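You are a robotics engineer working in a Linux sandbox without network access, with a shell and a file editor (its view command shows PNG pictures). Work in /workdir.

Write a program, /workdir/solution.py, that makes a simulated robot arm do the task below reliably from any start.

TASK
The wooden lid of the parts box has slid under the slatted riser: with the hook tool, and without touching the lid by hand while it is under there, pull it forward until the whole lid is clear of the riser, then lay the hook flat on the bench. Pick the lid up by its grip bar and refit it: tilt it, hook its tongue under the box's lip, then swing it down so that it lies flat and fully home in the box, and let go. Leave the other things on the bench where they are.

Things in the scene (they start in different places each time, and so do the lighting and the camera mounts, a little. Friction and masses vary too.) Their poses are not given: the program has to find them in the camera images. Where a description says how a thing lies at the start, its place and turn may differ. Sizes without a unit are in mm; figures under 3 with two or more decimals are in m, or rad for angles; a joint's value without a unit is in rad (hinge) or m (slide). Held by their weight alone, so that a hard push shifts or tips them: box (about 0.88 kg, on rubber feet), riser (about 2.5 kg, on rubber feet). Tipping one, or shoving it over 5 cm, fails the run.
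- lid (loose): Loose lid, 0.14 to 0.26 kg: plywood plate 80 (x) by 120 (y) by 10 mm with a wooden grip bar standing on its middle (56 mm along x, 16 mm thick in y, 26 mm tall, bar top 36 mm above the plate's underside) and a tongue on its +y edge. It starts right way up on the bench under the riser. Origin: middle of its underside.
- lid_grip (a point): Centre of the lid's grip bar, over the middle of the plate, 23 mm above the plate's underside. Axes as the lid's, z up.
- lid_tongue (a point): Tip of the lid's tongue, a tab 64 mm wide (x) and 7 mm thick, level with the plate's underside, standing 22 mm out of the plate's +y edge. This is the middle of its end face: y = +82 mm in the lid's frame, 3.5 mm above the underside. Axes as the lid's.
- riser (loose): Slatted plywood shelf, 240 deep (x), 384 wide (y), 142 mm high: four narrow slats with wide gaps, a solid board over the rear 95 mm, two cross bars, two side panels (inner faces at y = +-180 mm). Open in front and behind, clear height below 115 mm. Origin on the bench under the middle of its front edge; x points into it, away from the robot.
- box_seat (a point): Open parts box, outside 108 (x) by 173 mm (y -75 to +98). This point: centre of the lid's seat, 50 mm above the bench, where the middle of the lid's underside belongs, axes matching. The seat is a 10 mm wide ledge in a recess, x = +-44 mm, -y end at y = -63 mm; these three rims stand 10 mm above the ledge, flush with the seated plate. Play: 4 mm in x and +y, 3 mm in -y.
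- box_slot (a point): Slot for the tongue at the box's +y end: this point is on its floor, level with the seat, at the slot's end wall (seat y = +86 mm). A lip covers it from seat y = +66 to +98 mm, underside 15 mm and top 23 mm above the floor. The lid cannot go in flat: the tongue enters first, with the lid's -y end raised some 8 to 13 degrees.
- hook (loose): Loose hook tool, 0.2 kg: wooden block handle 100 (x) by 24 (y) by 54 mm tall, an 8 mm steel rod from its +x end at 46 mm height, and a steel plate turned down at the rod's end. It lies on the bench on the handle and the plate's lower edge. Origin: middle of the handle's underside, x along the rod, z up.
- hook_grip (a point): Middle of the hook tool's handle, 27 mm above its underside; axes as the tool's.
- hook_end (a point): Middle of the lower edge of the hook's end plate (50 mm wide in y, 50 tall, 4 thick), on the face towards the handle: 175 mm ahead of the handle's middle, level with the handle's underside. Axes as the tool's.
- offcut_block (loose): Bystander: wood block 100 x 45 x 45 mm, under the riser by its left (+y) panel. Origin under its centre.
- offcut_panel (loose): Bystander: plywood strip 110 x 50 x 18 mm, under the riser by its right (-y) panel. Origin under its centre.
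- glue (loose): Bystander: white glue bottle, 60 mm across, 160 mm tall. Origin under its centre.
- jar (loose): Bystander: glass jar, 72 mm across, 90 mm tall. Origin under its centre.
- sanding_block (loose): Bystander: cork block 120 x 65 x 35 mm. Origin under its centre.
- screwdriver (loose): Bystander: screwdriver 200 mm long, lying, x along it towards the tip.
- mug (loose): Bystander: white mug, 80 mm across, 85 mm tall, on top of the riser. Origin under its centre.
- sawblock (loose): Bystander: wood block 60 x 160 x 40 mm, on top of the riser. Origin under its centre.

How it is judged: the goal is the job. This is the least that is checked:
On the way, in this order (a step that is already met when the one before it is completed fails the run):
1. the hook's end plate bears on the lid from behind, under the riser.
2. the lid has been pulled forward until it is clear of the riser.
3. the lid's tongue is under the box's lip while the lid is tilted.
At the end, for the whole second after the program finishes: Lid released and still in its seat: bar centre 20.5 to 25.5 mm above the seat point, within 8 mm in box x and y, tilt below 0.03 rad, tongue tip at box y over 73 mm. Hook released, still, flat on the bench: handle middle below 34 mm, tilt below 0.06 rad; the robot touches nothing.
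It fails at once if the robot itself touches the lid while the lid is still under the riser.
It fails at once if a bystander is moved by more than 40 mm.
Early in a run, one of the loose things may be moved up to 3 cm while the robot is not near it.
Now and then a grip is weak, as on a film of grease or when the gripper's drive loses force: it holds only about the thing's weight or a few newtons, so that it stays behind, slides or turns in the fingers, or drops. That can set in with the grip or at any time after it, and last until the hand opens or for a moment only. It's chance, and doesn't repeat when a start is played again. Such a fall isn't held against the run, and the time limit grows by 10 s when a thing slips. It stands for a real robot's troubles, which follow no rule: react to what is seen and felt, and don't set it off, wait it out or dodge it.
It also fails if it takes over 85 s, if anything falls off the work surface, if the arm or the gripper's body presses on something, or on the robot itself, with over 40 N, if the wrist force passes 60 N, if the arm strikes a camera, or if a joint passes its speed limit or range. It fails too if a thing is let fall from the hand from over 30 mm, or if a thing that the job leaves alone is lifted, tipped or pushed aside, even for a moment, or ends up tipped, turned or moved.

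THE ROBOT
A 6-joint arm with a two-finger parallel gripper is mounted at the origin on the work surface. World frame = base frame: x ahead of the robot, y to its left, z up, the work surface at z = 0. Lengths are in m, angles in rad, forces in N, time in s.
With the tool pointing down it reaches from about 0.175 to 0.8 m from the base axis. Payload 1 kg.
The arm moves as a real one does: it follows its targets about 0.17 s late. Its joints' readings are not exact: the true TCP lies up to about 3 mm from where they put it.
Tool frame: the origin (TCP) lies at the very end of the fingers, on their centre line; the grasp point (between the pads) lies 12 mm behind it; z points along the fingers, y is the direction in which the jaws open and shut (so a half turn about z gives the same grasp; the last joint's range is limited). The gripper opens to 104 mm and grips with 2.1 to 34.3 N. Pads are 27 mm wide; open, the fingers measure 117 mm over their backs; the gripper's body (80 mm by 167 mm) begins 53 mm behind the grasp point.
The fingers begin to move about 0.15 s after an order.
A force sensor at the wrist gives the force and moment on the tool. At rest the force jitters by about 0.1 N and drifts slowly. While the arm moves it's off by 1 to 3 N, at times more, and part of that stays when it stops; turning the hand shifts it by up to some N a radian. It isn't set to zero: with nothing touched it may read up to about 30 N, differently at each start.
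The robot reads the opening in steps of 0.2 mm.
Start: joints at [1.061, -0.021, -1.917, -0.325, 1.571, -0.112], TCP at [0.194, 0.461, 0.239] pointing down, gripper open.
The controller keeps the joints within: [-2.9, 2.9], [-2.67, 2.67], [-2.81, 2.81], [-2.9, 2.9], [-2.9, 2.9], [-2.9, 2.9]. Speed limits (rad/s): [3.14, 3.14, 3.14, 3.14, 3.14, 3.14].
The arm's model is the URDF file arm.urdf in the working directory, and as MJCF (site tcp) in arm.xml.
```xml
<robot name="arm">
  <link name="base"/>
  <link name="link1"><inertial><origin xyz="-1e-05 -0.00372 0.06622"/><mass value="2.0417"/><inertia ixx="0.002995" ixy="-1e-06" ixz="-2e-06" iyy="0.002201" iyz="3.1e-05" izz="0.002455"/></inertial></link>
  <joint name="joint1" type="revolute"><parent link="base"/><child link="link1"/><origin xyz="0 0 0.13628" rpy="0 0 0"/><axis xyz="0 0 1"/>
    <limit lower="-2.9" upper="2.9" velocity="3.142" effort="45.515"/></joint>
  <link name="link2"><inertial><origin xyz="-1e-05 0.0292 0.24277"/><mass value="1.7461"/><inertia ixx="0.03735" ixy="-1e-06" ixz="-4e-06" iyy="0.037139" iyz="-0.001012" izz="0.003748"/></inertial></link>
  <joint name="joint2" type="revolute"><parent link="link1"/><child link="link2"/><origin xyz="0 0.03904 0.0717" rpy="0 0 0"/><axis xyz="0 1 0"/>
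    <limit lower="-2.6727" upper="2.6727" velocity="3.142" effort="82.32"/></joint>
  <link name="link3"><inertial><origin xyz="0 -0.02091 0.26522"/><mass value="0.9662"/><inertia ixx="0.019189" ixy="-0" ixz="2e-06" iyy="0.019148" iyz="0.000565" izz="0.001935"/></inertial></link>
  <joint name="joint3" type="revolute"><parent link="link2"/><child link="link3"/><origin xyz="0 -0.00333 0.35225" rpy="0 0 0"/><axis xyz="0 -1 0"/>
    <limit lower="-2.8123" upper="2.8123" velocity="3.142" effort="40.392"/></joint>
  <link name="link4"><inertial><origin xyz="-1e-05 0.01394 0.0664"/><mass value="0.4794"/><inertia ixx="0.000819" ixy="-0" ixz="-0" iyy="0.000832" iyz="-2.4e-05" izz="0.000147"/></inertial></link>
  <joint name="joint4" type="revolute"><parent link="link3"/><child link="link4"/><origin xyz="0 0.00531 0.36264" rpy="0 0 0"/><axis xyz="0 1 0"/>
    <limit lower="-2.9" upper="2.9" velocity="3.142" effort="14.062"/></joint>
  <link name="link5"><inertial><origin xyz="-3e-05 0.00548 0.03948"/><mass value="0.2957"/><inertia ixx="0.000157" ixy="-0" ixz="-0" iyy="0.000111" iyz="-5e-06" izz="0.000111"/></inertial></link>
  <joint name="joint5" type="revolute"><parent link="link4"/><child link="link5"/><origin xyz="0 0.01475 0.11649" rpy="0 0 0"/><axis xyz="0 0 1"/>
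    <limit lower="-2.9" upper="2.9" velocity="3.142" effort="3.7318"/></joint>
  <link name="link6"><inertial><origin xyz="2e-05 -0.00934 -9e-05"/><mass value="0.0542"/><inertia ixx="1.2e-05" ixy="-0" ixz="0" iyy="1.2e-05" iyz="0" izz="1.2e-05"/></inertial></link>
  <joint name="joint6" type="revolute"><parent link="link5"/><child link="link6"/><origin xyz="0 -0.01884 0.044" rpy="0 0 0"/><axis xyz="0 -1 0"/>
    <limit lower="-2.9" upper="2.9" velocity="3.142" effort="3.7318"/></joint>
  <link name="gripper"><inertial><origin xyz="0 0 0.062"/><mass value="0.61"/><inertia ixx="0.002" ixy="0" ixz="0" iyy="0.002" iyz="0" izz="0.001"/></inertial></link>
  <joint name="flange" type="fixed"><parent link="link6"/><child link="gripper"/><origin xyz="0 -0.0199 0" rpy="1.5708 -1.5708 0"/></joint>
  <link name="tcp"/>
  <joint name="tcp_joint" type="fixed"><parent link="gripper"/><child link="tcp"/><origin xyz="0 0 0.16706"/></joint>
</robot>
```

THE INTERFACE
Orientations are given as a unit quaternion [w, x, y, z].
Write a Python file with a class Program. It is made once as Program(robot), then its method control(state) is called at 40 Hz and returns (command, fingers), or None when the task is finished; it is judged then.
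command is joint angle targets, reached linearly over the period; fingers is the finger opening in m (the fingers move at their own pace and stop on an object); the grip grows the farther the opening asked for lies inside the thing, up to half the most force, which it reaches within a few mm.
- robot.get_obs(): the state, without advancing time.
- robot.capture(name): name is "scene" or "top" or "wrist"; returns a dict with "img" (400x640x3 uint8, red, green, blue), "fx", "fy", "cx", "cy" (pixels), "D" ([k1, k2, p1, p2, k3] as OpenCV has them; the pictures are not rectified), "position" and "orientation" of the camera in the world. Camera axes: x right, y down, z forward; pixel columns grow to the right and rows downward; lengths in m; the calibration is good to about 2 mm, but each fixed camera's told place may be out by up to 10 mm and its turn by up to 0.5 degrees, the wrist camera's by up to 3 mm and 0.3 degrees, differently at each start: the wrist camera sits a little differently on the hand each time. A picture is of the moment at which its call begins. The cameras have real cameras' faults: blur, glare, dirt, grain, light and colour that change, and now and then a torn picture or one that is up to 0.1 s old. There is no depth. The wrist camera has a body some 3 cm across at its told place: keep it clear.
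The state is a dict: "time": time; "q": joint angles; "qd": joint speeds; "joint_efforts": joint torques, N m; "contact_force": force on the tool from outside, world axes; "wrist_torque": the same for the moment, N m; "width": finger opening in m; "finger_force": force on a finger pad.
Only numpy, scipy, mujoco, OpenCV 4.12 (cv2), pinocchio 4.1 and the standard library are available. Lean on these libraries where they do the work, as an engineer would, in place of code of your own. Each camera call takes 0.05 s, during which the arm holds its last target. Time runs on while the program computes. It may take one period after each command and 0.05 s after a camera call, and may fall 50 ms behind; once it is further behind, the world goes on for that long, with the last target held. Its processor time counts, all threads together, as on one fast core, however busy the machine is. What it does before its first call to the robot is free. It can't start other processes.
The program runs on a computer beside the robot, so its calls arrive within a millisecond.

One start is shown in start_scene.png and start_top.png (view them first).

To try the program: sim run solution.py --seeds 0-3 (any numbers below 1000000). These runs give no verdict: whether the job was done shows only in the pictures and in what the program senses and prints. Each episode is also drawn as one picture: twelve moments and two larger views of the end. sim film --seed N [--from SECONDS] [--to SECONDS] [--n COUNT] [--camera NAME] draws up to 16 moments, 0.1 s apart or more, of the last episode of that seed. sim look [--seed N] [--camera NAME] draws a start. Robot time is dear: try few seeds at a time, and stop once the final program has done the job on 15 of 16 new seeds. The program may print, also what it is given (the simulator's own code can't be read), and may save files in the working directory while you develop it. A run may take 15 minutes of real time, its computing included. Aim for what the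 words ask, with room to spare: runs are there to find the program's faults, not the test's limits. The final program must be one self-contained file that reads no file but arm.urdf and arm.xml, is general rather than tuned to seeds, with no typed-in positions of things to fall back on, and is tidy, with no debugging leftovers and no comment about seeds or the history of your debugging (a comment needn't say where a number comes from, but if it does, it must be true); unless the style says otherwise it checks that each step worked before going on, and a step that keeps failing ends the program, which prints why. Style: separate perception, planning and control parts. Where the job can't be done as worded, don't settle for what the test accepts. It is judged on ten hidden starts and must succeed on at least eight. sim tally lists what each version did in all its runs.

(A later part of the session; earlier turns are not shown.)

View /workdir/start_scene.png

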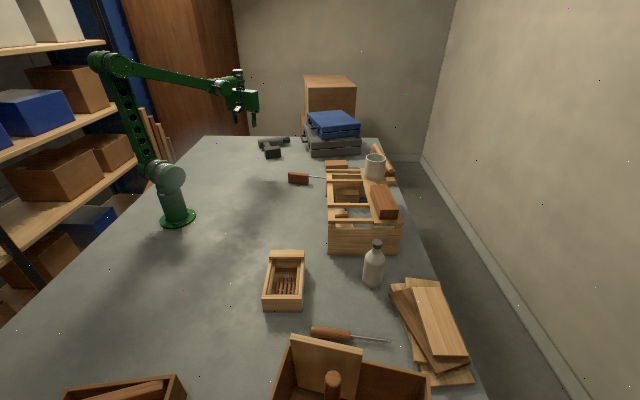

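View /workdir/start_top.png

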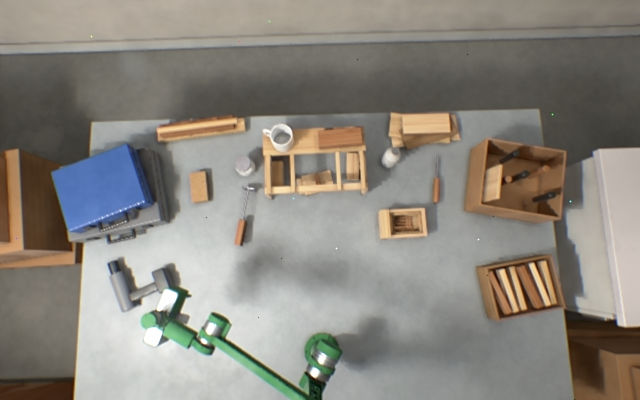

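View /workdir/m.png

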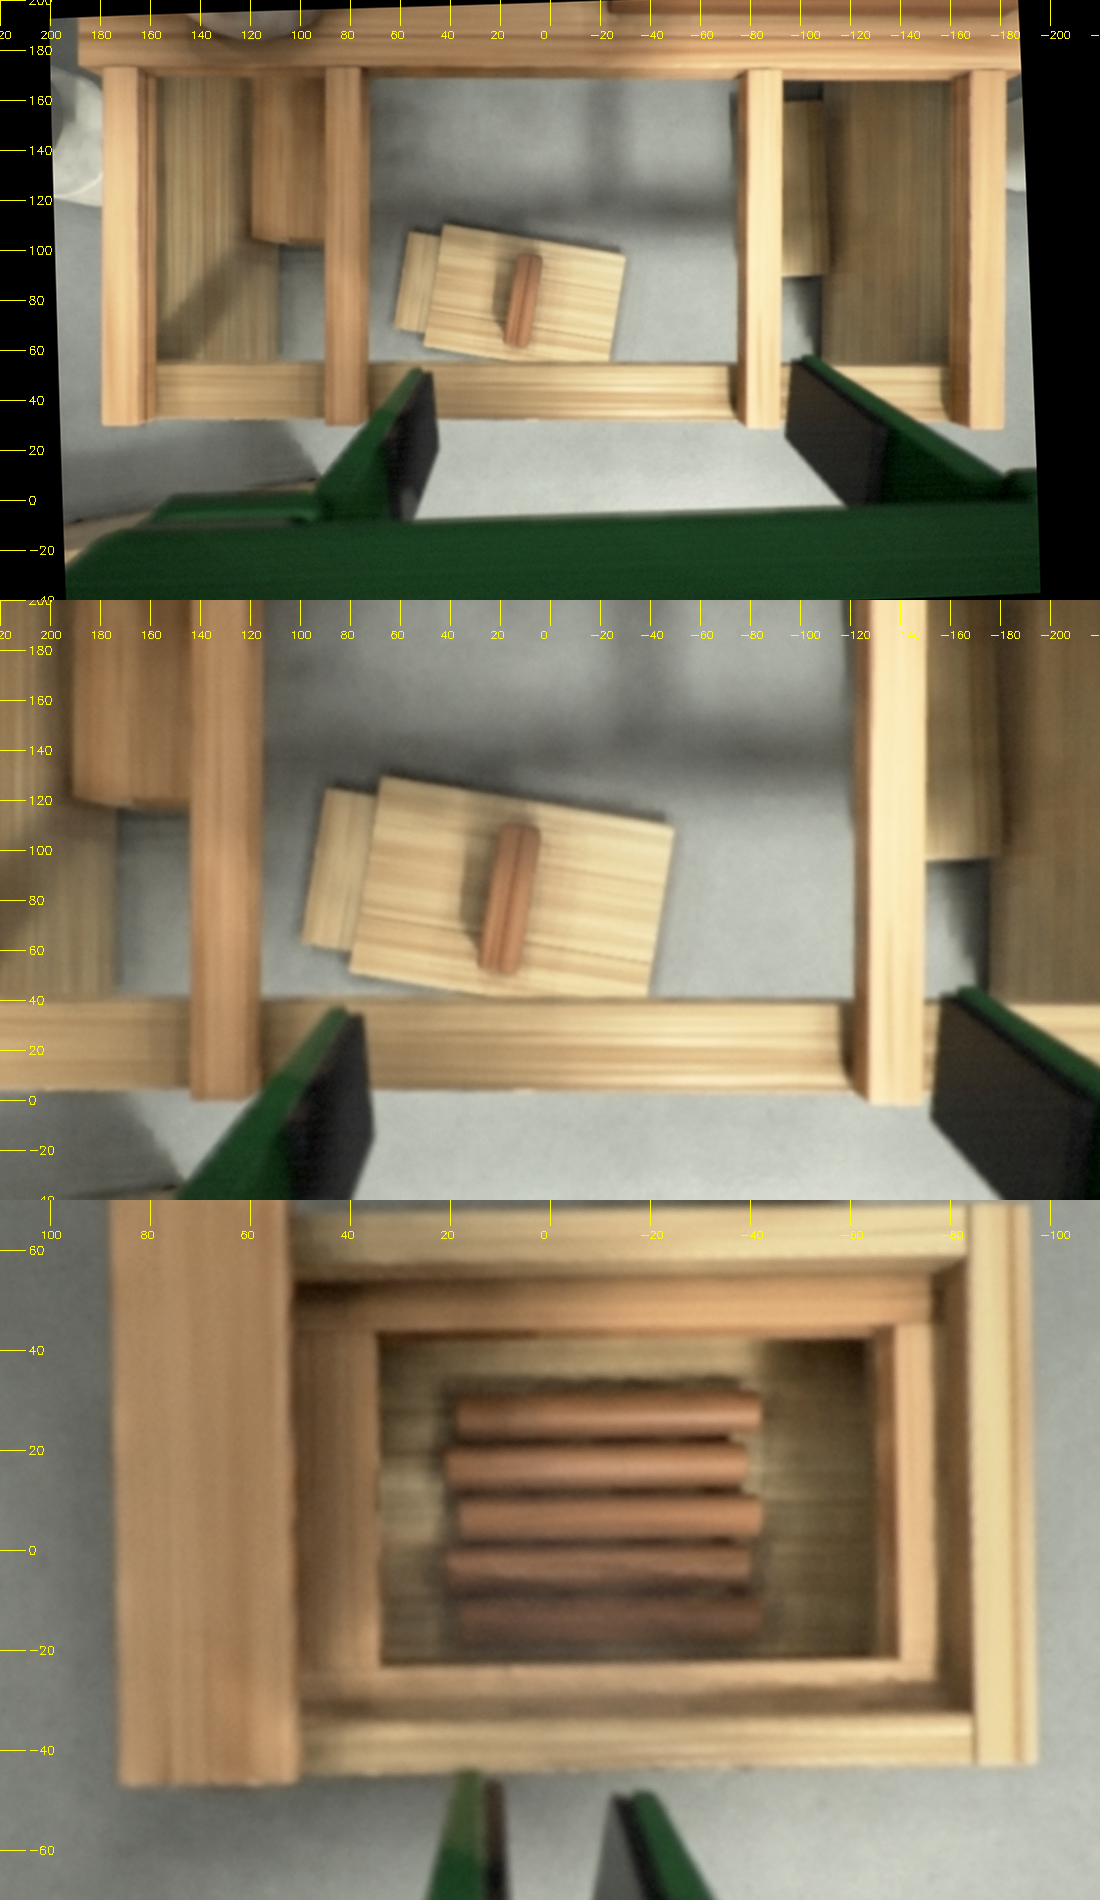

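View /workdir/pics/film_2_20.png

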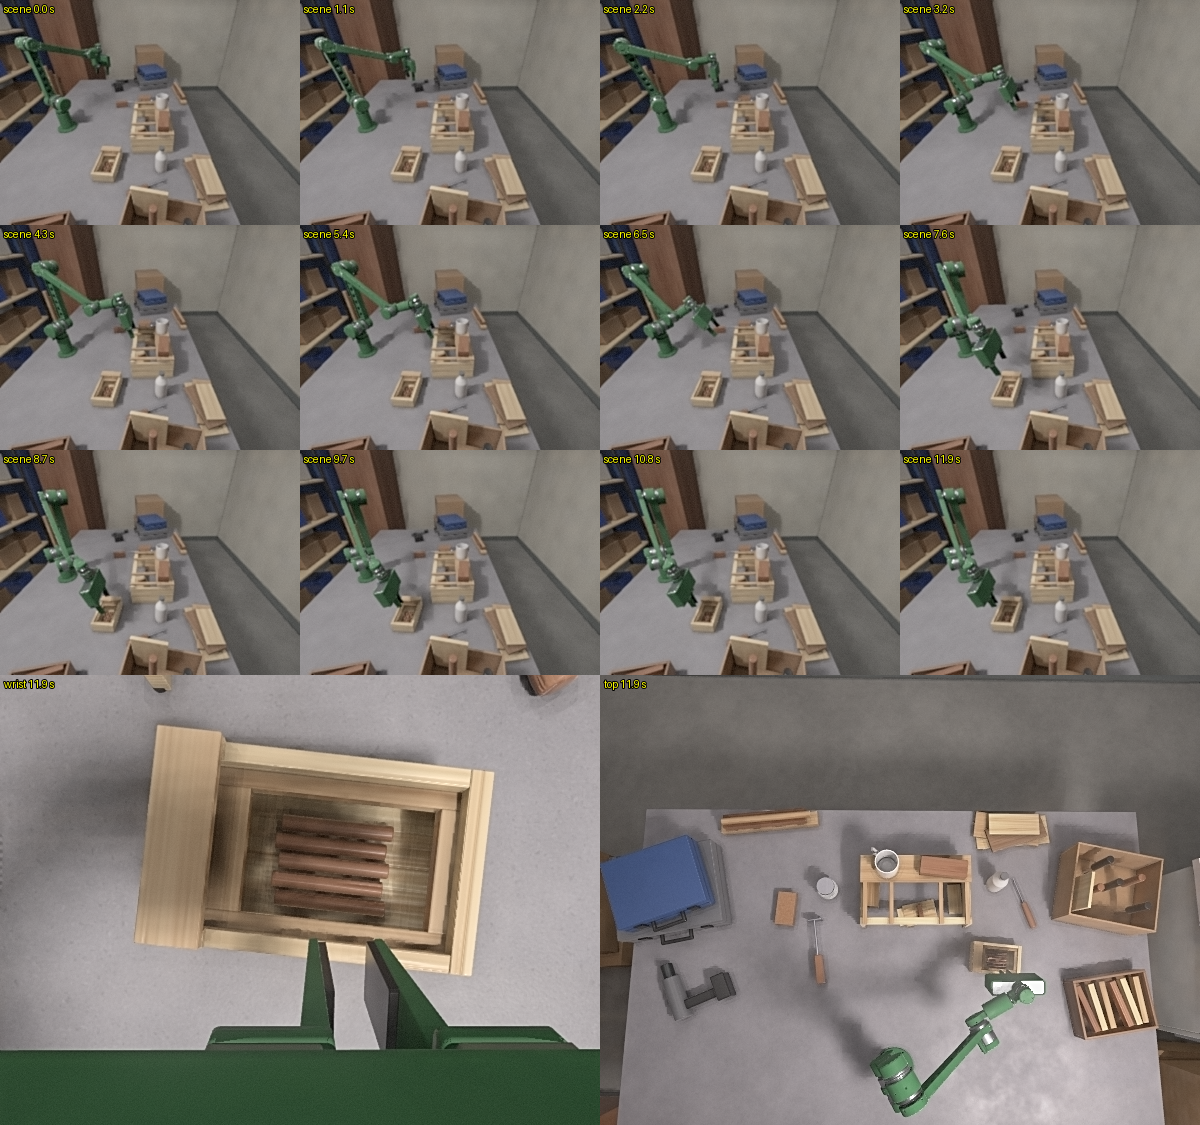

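```bash
cd /workdir; mkdir -p src; cat > src/a_head.py <<'E'
"""Pull the box lid from under the riser with the hook, and refit it in its box.

The file has five parts: geometry (frames, shapes, the arm), perception (poses
from pictures), planning (grasps and paths), control (guarded motion) and the
task, which runs the steps and checks each one.  Units are m, rad, N and s;
poses are 4x4 matrices in the world frame unless their name says otherwise.
"""
from collections import deque, namedtuple
from functools import cached_property
from itertools import product

import cv2
import mujoco
import numpy as np
from scipy import ndimage
from scipy.optimize import least_squares
from scipy.spatial.transform import Rotation

cv2.setNumThreads(1)


class StepFailed(Exception):
    """A step did not work; the message says why."""


# =============================================================================
# Geometry
# =============================================================================

def pose(x=0.0, y=0.0, z=0.0, yaw=0.0, pitch=0.0, roll=0.0):
    """A pose, or a stack of poses if any argument is an array."""
    values = np.stack(np.broadcast_arrays(x, y, z, yaw, pitch, roll), -1).astype(float)
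    flat = values.reshape(-1, 6)
    frames = np.tile(np.eye(4), (len(flat), 1, 1))
    frames[:, :3, :3] = Rotation.from_euler("ZYX", flat[:, 3:]).as_matrix()
    frames[:, :3, 3] = flat[:, :3]
    return frames.reshape(values.shape[:-1] + (4, 4))


def inv(frame):
    return np.linalg.inv(frame)


def transform(frame, points):
    """Points (n, 3) carried by a pose, or by each of a stack of poses."""
    return np.asarray(points) @ np.swapaxes(frame[..., :3, :3], -1, -2) + frame[..., None, :3, 3]


def yaw_of(frame):
    return np.arctan2(frame[1, 0], frame[0, 0])


def tilt_of(frame):
    return np.arccos(np.clip(frame[2, 2], -1, 1))


def level(frame, z=0.0):
    """The same place and heading, but flat and at height z."""
    return pose(frame[0, 3], frame[1, 3], z, yaw_of(frame))


def raised(frame, height):
    return pose(z=height) @ frame


def interpolate(start, end, step=0.005, turn_step=0.04):
    """Evenly spaced poses on the straight way from start to end, both included."""
    shift = end[:3, 3] - start[:3, 3]
    turn = Rotation.from_matrix(end[:3, :3] @ start[:3, :3].T).as_rotvec()
    count = 2 + int(max(np.linalg.norm(shift) / step, np.linalg.norm(turn) / turn_step))
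    share = np.linspace(0, 1, count)[:, None]
    frames = np.tile(start, (count, 1, 1))
    frames[:, :3, :3] = Rotation.from_rotvec(share * turn).as_matrix() @ start[:3, :3]
    frames[:, :3, 3] += share * shift
    return frames


class Shape:
    """A union of blocks, each given in mm as (x0, x1, y0, y1, z0, z1)."""

    def __init__(self, wood=(), other=(), spacing=0.005):
        blocks = np.array([*wood, *other]) / 1000
        self.low, self.high = blocks[:, ::2], blocks[:, 1::2]
        self.wood_count = len(wood)
        self.spacing = spacing

    def distance(self, points):
        """Distance from points (..., 3) to the shape; zero inside it."""
        points = points[..., None, :]
        return np.linalg.norm(points - np.clip(points, self.low, self.high), axis=-1).min(-1)

    def blocks_sight(self, eye, points, reach=0.996):
        """Whether the shape cuts each ray from the eye within `reach` times the way to its point."""
        rays = (points - eye)[:, None] + 1e-12
        to_low, to_high = (self.low - eye) / rays, (self.high - eye) / rays
        enter, leave = np.minimum(to_low, to_high).max(-1), np.maximum(to_low, to_high).min(-1)
        return ((enter < leave) & (enter < reach) & (leave > 0)).any(-1)

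    @cached_property
    def edges(self):
        """Samples of the convex edges: points, directions and whether they are on wood."""
        points, directions, wooden = [], [], []
        axes = np.eye(3)
        for index, (low, high) in enumerate(zip(self.low, self.high)):
            for along, (first, second) in product(range(3), product((low, high), repeat=2)):
                u, v = (along + 1) % 3, (along + 2) % 3
                count = int((high[along] - low[along]) / self.spacing)
                line = np.empty((count, 3))
                line[:, along] = np.linspace(low[along], high[along], 2 * count + 1)[1::2]
                line[:, u], line[:, v] = first[u], second[v]
                solid = sum(self.distance(line + 2e-4 * (a * axes[u] + b * axes[v])) == 0
                            for a, b in product((-1, 1), repeat=2))
                line = line[solid == 1]
                points.extend(line)
                directions.extend([axes[along]] * len(line))
                wooden.extend([index < self.wood_count] * len(line))
        return np.array(points), np.array(directions), np.array(wooden)


LID = Shape([(-40, 40, -60, 60, 0, 10), (-32, 32, 60, 82, 0, 7), (-28, 28, -8, 8, 10, 36)], spacing=0.004)
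HOOK = Shape([(-50, 50, -12, 12, 0, 54)], [(50, 175, -3.5, 3.5, 43, 49), (175, 179, -25, 25, 0, 50)])
BOX = Shape([(-54, -44, -75, 98, 2, 60), (44, 54, -75, 98, 2, 60), (-44, 44, -75, -63, 2, 60),
             (-44, -34, -63, 53, 2, 50), (34, 44, -63, 53, 2, 50), (-34, 34, -63, -53, 2, 50),
             (-44, 44, 53, 86, 2, 50), (-44, 44, 86, 98, 2, 65), (-34, 34, -53, 53, 2, 10),
             (-54, 54, 66, 98, 65, 73), (-54, -44, 66, 98, 60, 65), (44, 54, 66, 98, 60, 65)])
RISER = Shape([(0, 240, 180, 192, 2, 127), (0, 240, -192, -180, 2, 127),
               (0, 24, -180, 180, 115, 127), (216, 240, -180, 180, 115, 127),
               *[(0, 145, y - 7, y + 7, 127, 139) for y in (-176, -85, 85, 176)],
               (145, 240, -192, 192, 127, 142)], spacing=0.012)
RISER_HULL = Shape([(0, 240, -192, 192, 0, 142)])
BOX_HULL = Shape([(-54, 54, -75, 98, 0, 73)])
HAND = Shape(other=[(-40, 40, -84, 84, -140, -65), (40, 85, -35, 0, -165, -130)], spacing=0.012)

HOOK_REACH = 0.175              # from the handle's middle to the end plate
TONGUE_TIP = 0.082              # lid y of the tongue's end
SEAT_HEIGHT = 0.050             # the box's frame is on the bench, under its seat point
POINTING_DOWN = pose(roll=np.pi)


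def gripper_outline(width):
    """The gripper in the tool frame, a little oversize, as it hides things from the wrist camera."""
    half = 500 * width
    return Shape(other=[(-43, 43, -90, 90, -75, -62),
                        (-17, 17, half - 3, half + 12, -30, 3), (-17, 17, -half - 12, 3 - half, -30, 3),
                        (-24, 24, half - 3, half + 18, -65, -30), (-24, 24, -half - 18, 3 - half, -65, -30)])


class Kinematics:
    """Forward kinematics by MuJoCo; inverse in closed form, so that whole paths solve at once."""

    LIMITS = np.array([2.8, 2.55, 2.76, 2.8, 2.8, 2.8])

    def __init__(self):
        self.model = mujoco.MjModel.from_xml_path("arm.xml")
        self.data = mujoco.MjData(self.model)
        link = self.model.body_pos[1:]
        self.shoulder_height = link[0, 2] + link[1, 2]
        self.side_offset = link[1:5, 1].sum()
        self.upper_arm, self.forearm = link[2, 2], link[3, 2]
        self.wrist_length = link[4, 2] + link[5, 2]
        self.tool_length = self.model.site("tcp").pos[2] - link[5, 1] - link[6, 1]

    def forward(self, q):
        self.data.qpos[:] = q
        mujoco.mj_kinematics(self.model, self.data)
        site = self.data.site("tcp")
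        frame = np.eye(4)
        frame[:3, :3], frame[:3, 3] = site.xmat.reshape(3, 3), site.xpos
        return frame

    def inverse(self, frames):
        """Joint angles (elbow up, wrist outward) for tool poses; NaN where out of reach."""
        tool_x, tool_z = frames[..., :3, 0], frames[..., :3, 2]
        wrist = frames[..., :3, 3] - self.tool_length * tool_z
        with np.errstate(invalid="ignore"):
            q1 = (np.arctan2(wrist[..., 1], wrist[..., 0])
                  - np.arcsin(self.side_offset / np.hypot(wrist[..., 0], wrist[..., 1])))
            ahead = np.stack([np.cos(q1), np.sin(q1), 0 * q1], -1)
            left = np.stack([-np.sin(q1), np.cos(q1), 0 * q1], -1)
            pitch = np.arctan2(-tool_z[..., 2], np.vecdot(tool_z, ahead))
            out = np.vecdot(wrist, ahead) - self.wrist_length * np.sin(pitch)
            up = wrist[..., 2] - self.shoulder_height - self.wrist_length * np.cos(pitch)
            bend = np.arccos((out**2 + up**2 - self.upper_arm**2 - self.forearm**2)
                             / (2 * self.upper_arm * self.forearm))
        q2 = np.arctan2(out, up) - np.arctan2(self.forearm * np.sin(bend),
                                              self.upper_arm + self.forearm * np.cos(bend))
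        link = ahead * np.sin(pitch)[..., None] + np.cos(pitch)[..., None] * [0, 0, 1]
        q5 = np.arccos(-np.vecdot(tool_z, left))
        q6 = np.arctan2(np.vecdot(np.cross(link, tool_x), tool_z), np.vecdot(link, tool_x))
        return np.stack([q1, q2, -bend, pitch - q2 - bend, q5, q6], -1)

    def reachable(self, frames, margin=0.0):
        return (np.abs(self.inverse(frames)) < self.LIMITS - margin).all(-1)


E
cat > src/b_perc.py <<'E'
# =============================================================================
# Perception
# =============================================================================

Fit = namedtuple("Fit", "pose quality")     # quality: share of the expected edges that were seen

MAP_CELL = 0.004                            # bench maps: rows run along x, columns along y
MAP_ORIGIN = np.array([0.0, -0.7])
MAP_SIZE = (250, 350)

# How far a fit may stray from its guess: x, y, z, yaw, pitch, roll in the thing's own frame.
ON_BENCH = np.array([0.02, 0.02, 1e-4, 0.2, 1e-4, 1e-4])
UPRIGHT = np.array([0.02, 0.02, 0.004, 0.2, 1e-3, 1e-3])
IN_HAND = np.array([0.01, 0.003, 0.01, 0.02, 0.05, 0.005])
FREE = np.array([0.02, 0.02, 0.02, 0.2, 0.2, 0.2])


class View:
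    """The rectified median of a few pictures from one camera, with the features used to fit shapes."""

    def __init__(self, shots, occluders=()):
        shot = shots[-1]
        self.matrix = np.array([[shot["fx"], 0, shot["cx"]], [0, shot["fy"], shot["cy"]], [0, 0, 1]])
        self.eye = np.array(shot["position"])
        self.axes = Rotation.from_quat(shot["orientation"], scalar_first=True).as_matrix()
        self.occluders = list(occluders)
        a, b, c = (each["img"] for each in shots)
        median = np.clip(a, np.minimum(b, c), np.maximum(b, c))
        self.image = cv2.undistort(median, self.matrix, np.asarray(shot["D"])).astype(np.float32)

    def project(self, points):
        pixels = (points - self.eye) @ self.axes @ self.matrix.T
        return pixels[..., :2] / np.maximum(pixels[..., 2:], 1e-3)

    def from_above(self, image, z):
        """A bench map of the image, true to scale for things at height z."""
        cell_to_ray = np.column_stack([[0, MAP_CELL, 0], [MAP_CELL, 0, 0], [*MAP_ORIGIN, z] - self.eye])
        return cv2.warpPerspective(image, self.matrix @ self.axes.T @ cell_to_ray, MAP_SIZE[::-1],
                                   flags=cv2.INTER_LINEAR | cv2.WARP_INVERSE_MAP,
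                                   borderMode=cv2.BORDER_REPLICATE)

    @cached_property
    def warmth(self):
        """Log of red over blue: high on wood, and hardly changed by shadows."""
        smooth = cv2.GaussianBlur(self.image, (0, 0), 0.8) + 10
        return np.log(smooth[..., 0] / smooth[..., 2])

    @cached_property
    def warmth_slope(self):
        """Gradient of the warmth, its length saturating at one."""
        slope = np.dstack([cv2.Sobel(self.warmth, -1, *order, scale=1 / 8) for order in ((1, 0), (0, 1))])
        return slope / (np.hypot(slope[..., :1], slope[..., 1:]) + 0.05)

    @cached_property
    def structure(self):
        """Colour structure tensor as (xx - yy, 2 xy, xx + yy), in units of a just noticeable edge."""
        opponent = np.float32([[0.33, 0.34, 0.33], [1, 0, -1], [0.7, -1.4, 0.7]])
        colour = cv2.transform(cv2.GaussianBlur(self.image, (0, 0), 0.7), opponent)
        dx, dy = (cv2.Sobel(colour, -1, *order, scale=1 / 8) for order in ((1, 0), (0, 1)))
        xx, xy, yy = (cv2.transform(each, np.ones((1, 3))) for each in (dx * dx, dx * dy, dy * dy))
        brightness = cv2.blur(colour[..., 0], (31, 31)) + 20
        tensor = np.dstack([xx - yy, 2 * xy, xx + yy]) / brightness[..., None]**2
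        return tensor / (0.015**2 + 2 * np.median(tensor[::4, ::4, 2]))

    @cached_property
    def features(self):
        """Edge direction (as a doubled angle) and warmth slope, both saturating, for pose searches."""
        return np.dstack([self.structure[..., :2] / (self.structure[..., 2:] + 6), self.warmth_slope])


def sample(image, pixels):
    """Bilinear values of an image at a two-dimensional array of pixels; zero outside it."""
    return cv2.remap(image, pixels.astype(np.float32), None, cv2.INTER_LINEAR)


class Outline:
    """The edges of a shape that one camera sees when the shape is near a given pose."""

    def __init__(self, view, shape, frame, occluders=()):
        points, directions, wooden = shape.edges
        world = transform(frame, points)
        pixels = view.project(world)
        seen = ((pixels > 5) & (pixels < np.array(view.image.shape[1::-1]) - 6)).all(1)
        for other, other_frame in [(shape, frame), *occluders, *view.occluders]:
            local = transform(inv(other_frame), np.vstack([view.eye, world]))
            seen &= ~other.blocks_sight(local[0], local[1:])
        self.view, self.points, self.directions = view, points[seen], directions[seen]

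        # On the silhouette, note on which side of the edge the wood is.
        eye = transform(inv(frame), [view.eye])[0]
        aside = np.cross(self.points - eye, self.directions) * 0.004
        ahead, behind = (shape.blocks_sight(eye, self.points + sign * aside, np.inf) for sign in (1, -1))
        self.wood_side = (ahead.astype(float) - behind) * wooden[seen]

    def pixels(self, frame):
        return self.view.project(transform(frame, self.points))

    def normals(self, frame):
        along = self.view.project(transform(frame, self.points + 1e-3 * self.directions)) - self.pixels(frame)
        return along[:, ::-1] * [-1, 1] / (np.linalg.norm(along, axis=1, keepdims=True) + 1e-9)

    def scores(self, frame, shifts):
        """How well the picture agrees with the pose, for each world xy shift of it."""
        pixels, normals = self.pixels(frame), self.normals(frame)
        flow = np.stack([self.pixels(pose(*step) @ frame) - pixels for step in ((0.01, 0), (0, 0.01))]) / 0.01
        found = sample(self.view.features, pixels + np.tensordot(shifts, flow, 1))
        expected = np.hstack([double_angle(normals), normals * self.wood_side[:, None]])
        return found.reshape(len(shifts), -1) @ expected.astype(np.float32).ravel()

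    def match(self, frame, radius):
        """For each sample: the best edge pixel along its normal, that normal, and the edge's strength."""
        pixels, normals = self.pixels(frame), self.normals(frame)
        offsets = np.arange(-radius - 1, radius + 2)
        found = sample(self.view.structure, pixels[:, None] + offsets[:, None] * normals[:, None])
        profile = np.sqrt(np.maximum(np.vecdot(found[..., :2], double_angle(normals)[:, None]), 0))
        before, middle, after = profile[:, :-2], profile[:, 1:-1], profile[:, 2:]
        peaks = middle * ((middle > before) & (middle >= after))
        places = offsets[1:-1] + (after - before) / (2 * np.maximum(2 * peaks - before - after, 1e-6)) * (peaks > 0)
        best = np.arange(len(pixels)), (np.sqrt(peaks) * np.exp(-(places / radius)**2)).argmax(1)
        return pixels + places[best][:, None] * normals, normals, peaks[best]


def outlines_of(views, shape, frame, occluders):
    outlines = [Outline(view, shape, frame, occluders) for view in views]
    return [outline for outline in outlines if len(outline.points) >= 20]


def search(views, shape, guess, span, step, turn, turn_step, occluders=()):
    """Grid search over place (+-span) and heading (+-turn) about a guess: (pose, score)."""
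    outlines = outlines_of(views, shape, guess, occluders)
    if not outlines:
        return guess, 0.0
    ticks = np.arange(-span, span + 1e-6, step)
    shifts = np.stack(np.meshgrid(ticks, ticks), -1).reshape(-1, 2)
    centre = pose(*guess[:3, 3])
    turned = centre @ pose(yaw=np.arange(-turn, turn + 1e-6, turn_step)) @ inv(centre) @ guess
    scores = np.array([sum(outline.scores(frame, shifts) for outline in outlines) for frame in turned])
    i, j = np.unravel_index(scores.argmax(), scores.shape)
    return pose(*shifts[j]) @ turned[i], scores[i, j] / sum(len(outline.points) for outline in outlines)


def refine(views, shape, guess, freedom, occluders=(), radii=(5, 3, 2)):
    """Pull a shape's edges on to the pictures' edges by robust least squares."""
    def residuals(change, matches):
        frame = guess @ pose(*(change * freedom))
        return np.concatenate([change] + [np.vecdot(outline.pixels(frame) - found, normals) * np.tanh(strength / 2)
                                          for outline, found, normals, strength in matches])

    change, frame = np.zeros(6), guess
    for radius in radii:
        outlines = outlines_of(views, shape, frame, occluders)
        if not outlines:
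            return Fit(guess, 0.0)
        matches = [(outline, *outline.match(frame, radius)) for outline in outlines]
        change = least_squares(residuals, change, args=(matches,), loss="cauchy", f_scale=radius / 3,
                               ftol=1e-3, max_nfev=8).x
        frame = guess @ pose(*(change * freedom))
    seen = [(np.abs(np.vecdot(outline.pixels(frame) - found, normals)) < 1.3) & (strength > 1)
            for outline, found, normals, strength in matches]
    return Fit(frame, np.concatenate(seen).mean())


def wood_map(view, z):
    """Bench map that is about one on wood and about zero on the bench."""
    warmth = view.from_above(view.warmth, z)
    bench, wood = np.percentile(warmth, (40, 93))
    return np.clip(2 * (warmth - bench) / max(wood - bench, 0.2), -0.5, 1).astype(np.float32)


def find_patches(view, z, size, yaws, count):
    """Poses of the best free-standing wooden rectangles of a size, seen at height z."""
    wood, border = wood_map(view, z), 0.02
    half = int((np.hypot(*size) / 2 + border) / MAP_CELL) + 2
    x, y = np.mgrid[-half:half + 1, -half:half + 1] * MAP_CELL
    scores = []
    for yaw in yaws:
        inset = np.minimum(size[0] / 2 - np.abs(x * np.cos(yaw) + y * np.sin(yaw)),
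                           size[1] / 2 - np.abs(y * np.cos(yaw) - x * np.sin(yaw)))
        inside = np.clip(inset / MAP_CELL + 0.5, 0, 1)
        around = np.clip((inset + border) / MAP_CELL + 0.5, 0, 1) - inside
        scores.append(cv2.filter2D(wood, -1, np.float32(inside / inside.sum() - around / around.sum())))
    scores = np.array(scores)
    best, patches = scores.max(0), []
    for _ in range(count):
        column, row = cv2.minMaxLoc(best)[3]
        patches.append(pose(*(MAP_ORIGIN + MAP_CELL * np.array([row, column])),
                            yaw=yaws[scores[:, row, column].argmax()]))
        cv2.circle(best, (column, row), 12, -9, -1)
    return patches


def rank(views, shape, guesses, span, occluders=()):
    """The guesses, each improved by a coarse search, best first."""
    found = [search(views, shape, guess, span, 0.004, 0.12, 0.03, occluders) for guess in guesses]
    return [frame for frame, _ in sorted(found, key=lambda each: -each[1])]


def clear_of(patches, hull, frame):
    return [each for each in patches if hull.distance((inv(frame) @ each)[:3, 3]) > 0.01]


def find_riser(top):
    patches = find_patches(top, 0.14, (0.24, 0.384), np.arange(-0.4, 0.41, 0.08), 2)
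    best = rank([top], RISER, [patch @ pose(-0.11) for patch in patches], 0.048)[0]
    return refine([top], RISER, best, ON_BENCH, radii=(2, 2))


def find_box(top, riser):
    patches = find_patches(top, 0.06, (0.108, 0.173), np.arange(-0.8, 0.81, 0.1), 8)
    guesses = [patch @ pose(y=-0.0115) for patch in clear_of(patches, RISER_HULL, riser)]
    if not guesses:
        raise StepFailed("nothing on the bench looks like the box")
    return refine([top], BOX, rank([top], BOX, guesses, 0.016)[0], ON_BENCH, radii=(2, 2))


def find_hooks(views, riser, box):
    """Likely poses of the hook, best first.  Handles are looked for in the first view."""
    patches = find_patches(views[0], 0.04, (0.102, 0.03), np.arange(0, np.pi, np.pi / 24), 10)
    patches = clear_of(clear_of(patches, RISER_HULL, riser), BOX_HULL, box)[:5]
    guesses = [patch @ pose(yaw=yaw) for patch in patches for yaw in (0, np.pi)]
    return rank(views, HOOK, guesses, 0.016, [(RISER_HULL, riser)])


def clutter_map(top, hook):
    """Bench map of how surely something other than the hook stands at or near each place."""
    sharp = np.clip((np.sqrt(cv2.GaussianBlur(top.structure[..., 2], (0, 0), 1)) - 1.2) / 2, 0, 1)
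    for pixel in top.project(transform(hook, HOOK.edges[0])):
        cv2.circle(sharp, tuple(pixel.round().astype(int)), 4, 0, -1)
    grown = cv2.dilate(top.from_above(sharp, 0.02), cv2.getStructuringElement(cv2.MORPH_ELLIPSE, (7, 7)))
    return cv2.GaussianBlur(grown, (0, 0), 2.5)


def locate(view, shape, guess, occluders=(), span=0.045, turn=0.3):
    """Pose of an upright thing in a close view, given a rough guess."""
    frame, _ = search([view], shape, guess, span, 0.003, turn, 0.03, occluders)
    return refine([view], shape, frame, UPRIGHT, occluders)


E
cat > t1.py <<'E'
exec(open('src/a_head.py').read()+open('src/b_perc.py').read())
import pickle,glob,time
np.set_printoptions(precision=4,suppress=True,linewidth=200)
def desc(f):
    T=f.pose;return f"{np.round(T[:3,3]*1e3,1)} {np.round(np.degrees(Rotation.from_matrix(T[:3,:3]).as_euler('ZYX')),1)} q={f.quality:.2f}"
def draw(v,items,occ=(),sc=1):
    im=cv2.resize(v.image[...,::-1].astype(np.uint8),None,fx=sc,fy=sc,interpolation=cv2.INTER_CUBIC)
    for sh,T in items:
        o=Outline(v,sh,T,[x for x in occ if x[0] is not sh])
        for p in (o.pixels(T)+.5)*sc-.5: cv2.circle(im,tuple((p*16).round().astype(int)),12,(255,255,0),-1,cv2.LINE_AA,4)
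    return im
if __name__=='__main__':
  K=Kinematics()
  for q in ([1.061,-.021,-1.917,-.325,1.571,-.112],[-.5,.5,-2,-.9,1.2,2.5]): print(K.inverse(K.forward(q)))
  I=[]
  for f in sorted(glob.glob('d/p1_*')):
    o,log,r,b,h=pickle.load(open(f,'rb'));t=time.time()
    top,scene=View(o[0]),View(o[1]);R=find_riser(top);B=find_box(top,R.pose);H=find_hooks([top,scene],R.pose,B.pose)
    print(time.time()-t,'riser',desc(R),'box',desc(B),'hook',desc(Fit(H[0],0)))
    def W(i):
        st=min((s for s,c in log),key=lambda s:np.linalg.norm(transform(K.forward(s['q']),[[.0676,-.018,-.1467]])[0]-o[i][0]['position'])+np.abs(s['qd']).sum()*.05)
        return View(o[i],[(gripper_outline(st['width']),K.forward(st['q']))])
    t=time.time();v=W(2);F=locate(v,HOOK,H[0]);print('hook',desc(F),time.time()-t);I.append(draw(v,[(HOOK,F.pose)]))
    for i in (3,4,5):
        v=W(i);F=locate(v,RISER,R.pose,turn=.09);L=locate(v,LID,level(F.pose)@pose(.07),[(RISER,F.pose)],.075,.6);print('riser',desc(F),'lid',desc(L));I.append(draw(v,[(RISER,F.pose),(LID,L.pose)],[(RISER,F.pose)]))
    for i in (6,7,8):
        v=W(i);F=locate(v,BOX,B.pose);print('box',desc(F))
        if i!=7:I.append(draw(v,[(BOX,F.pose)]))
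  cv2.imwrite('m.png',np.vstack([np.hstack(I[k:k+3]) for k in (0,3,6,9)]))
E
python t1.py
```

View /workdir/m.png

```text
[ 1.061 -0.021 -1.917 -0.325  1.571 -0.112]
[-0.5  0.5 -2.  -0.9  1.2  2.5]
Traceback (most recent call last):
  File "/workdir/t1.py", line 18, in <module>
    top,scene=View(o[0]),View(o[1]);R=find_riser(top);B=find_box(top,R.pose);H=find_hooks([top,scene],R.pose,B.pose)
                                      ~~~~~~~~~~^^^^^
  File "<string>", line 399, in find_riser
  File "<string>", line 389, in rank
  File "<string>", line 332, in search
  File "<string>", line 332, in <genexpr>
  File "<string>", line 302, in scores
NameError: name 'double_angle' is not defined
```

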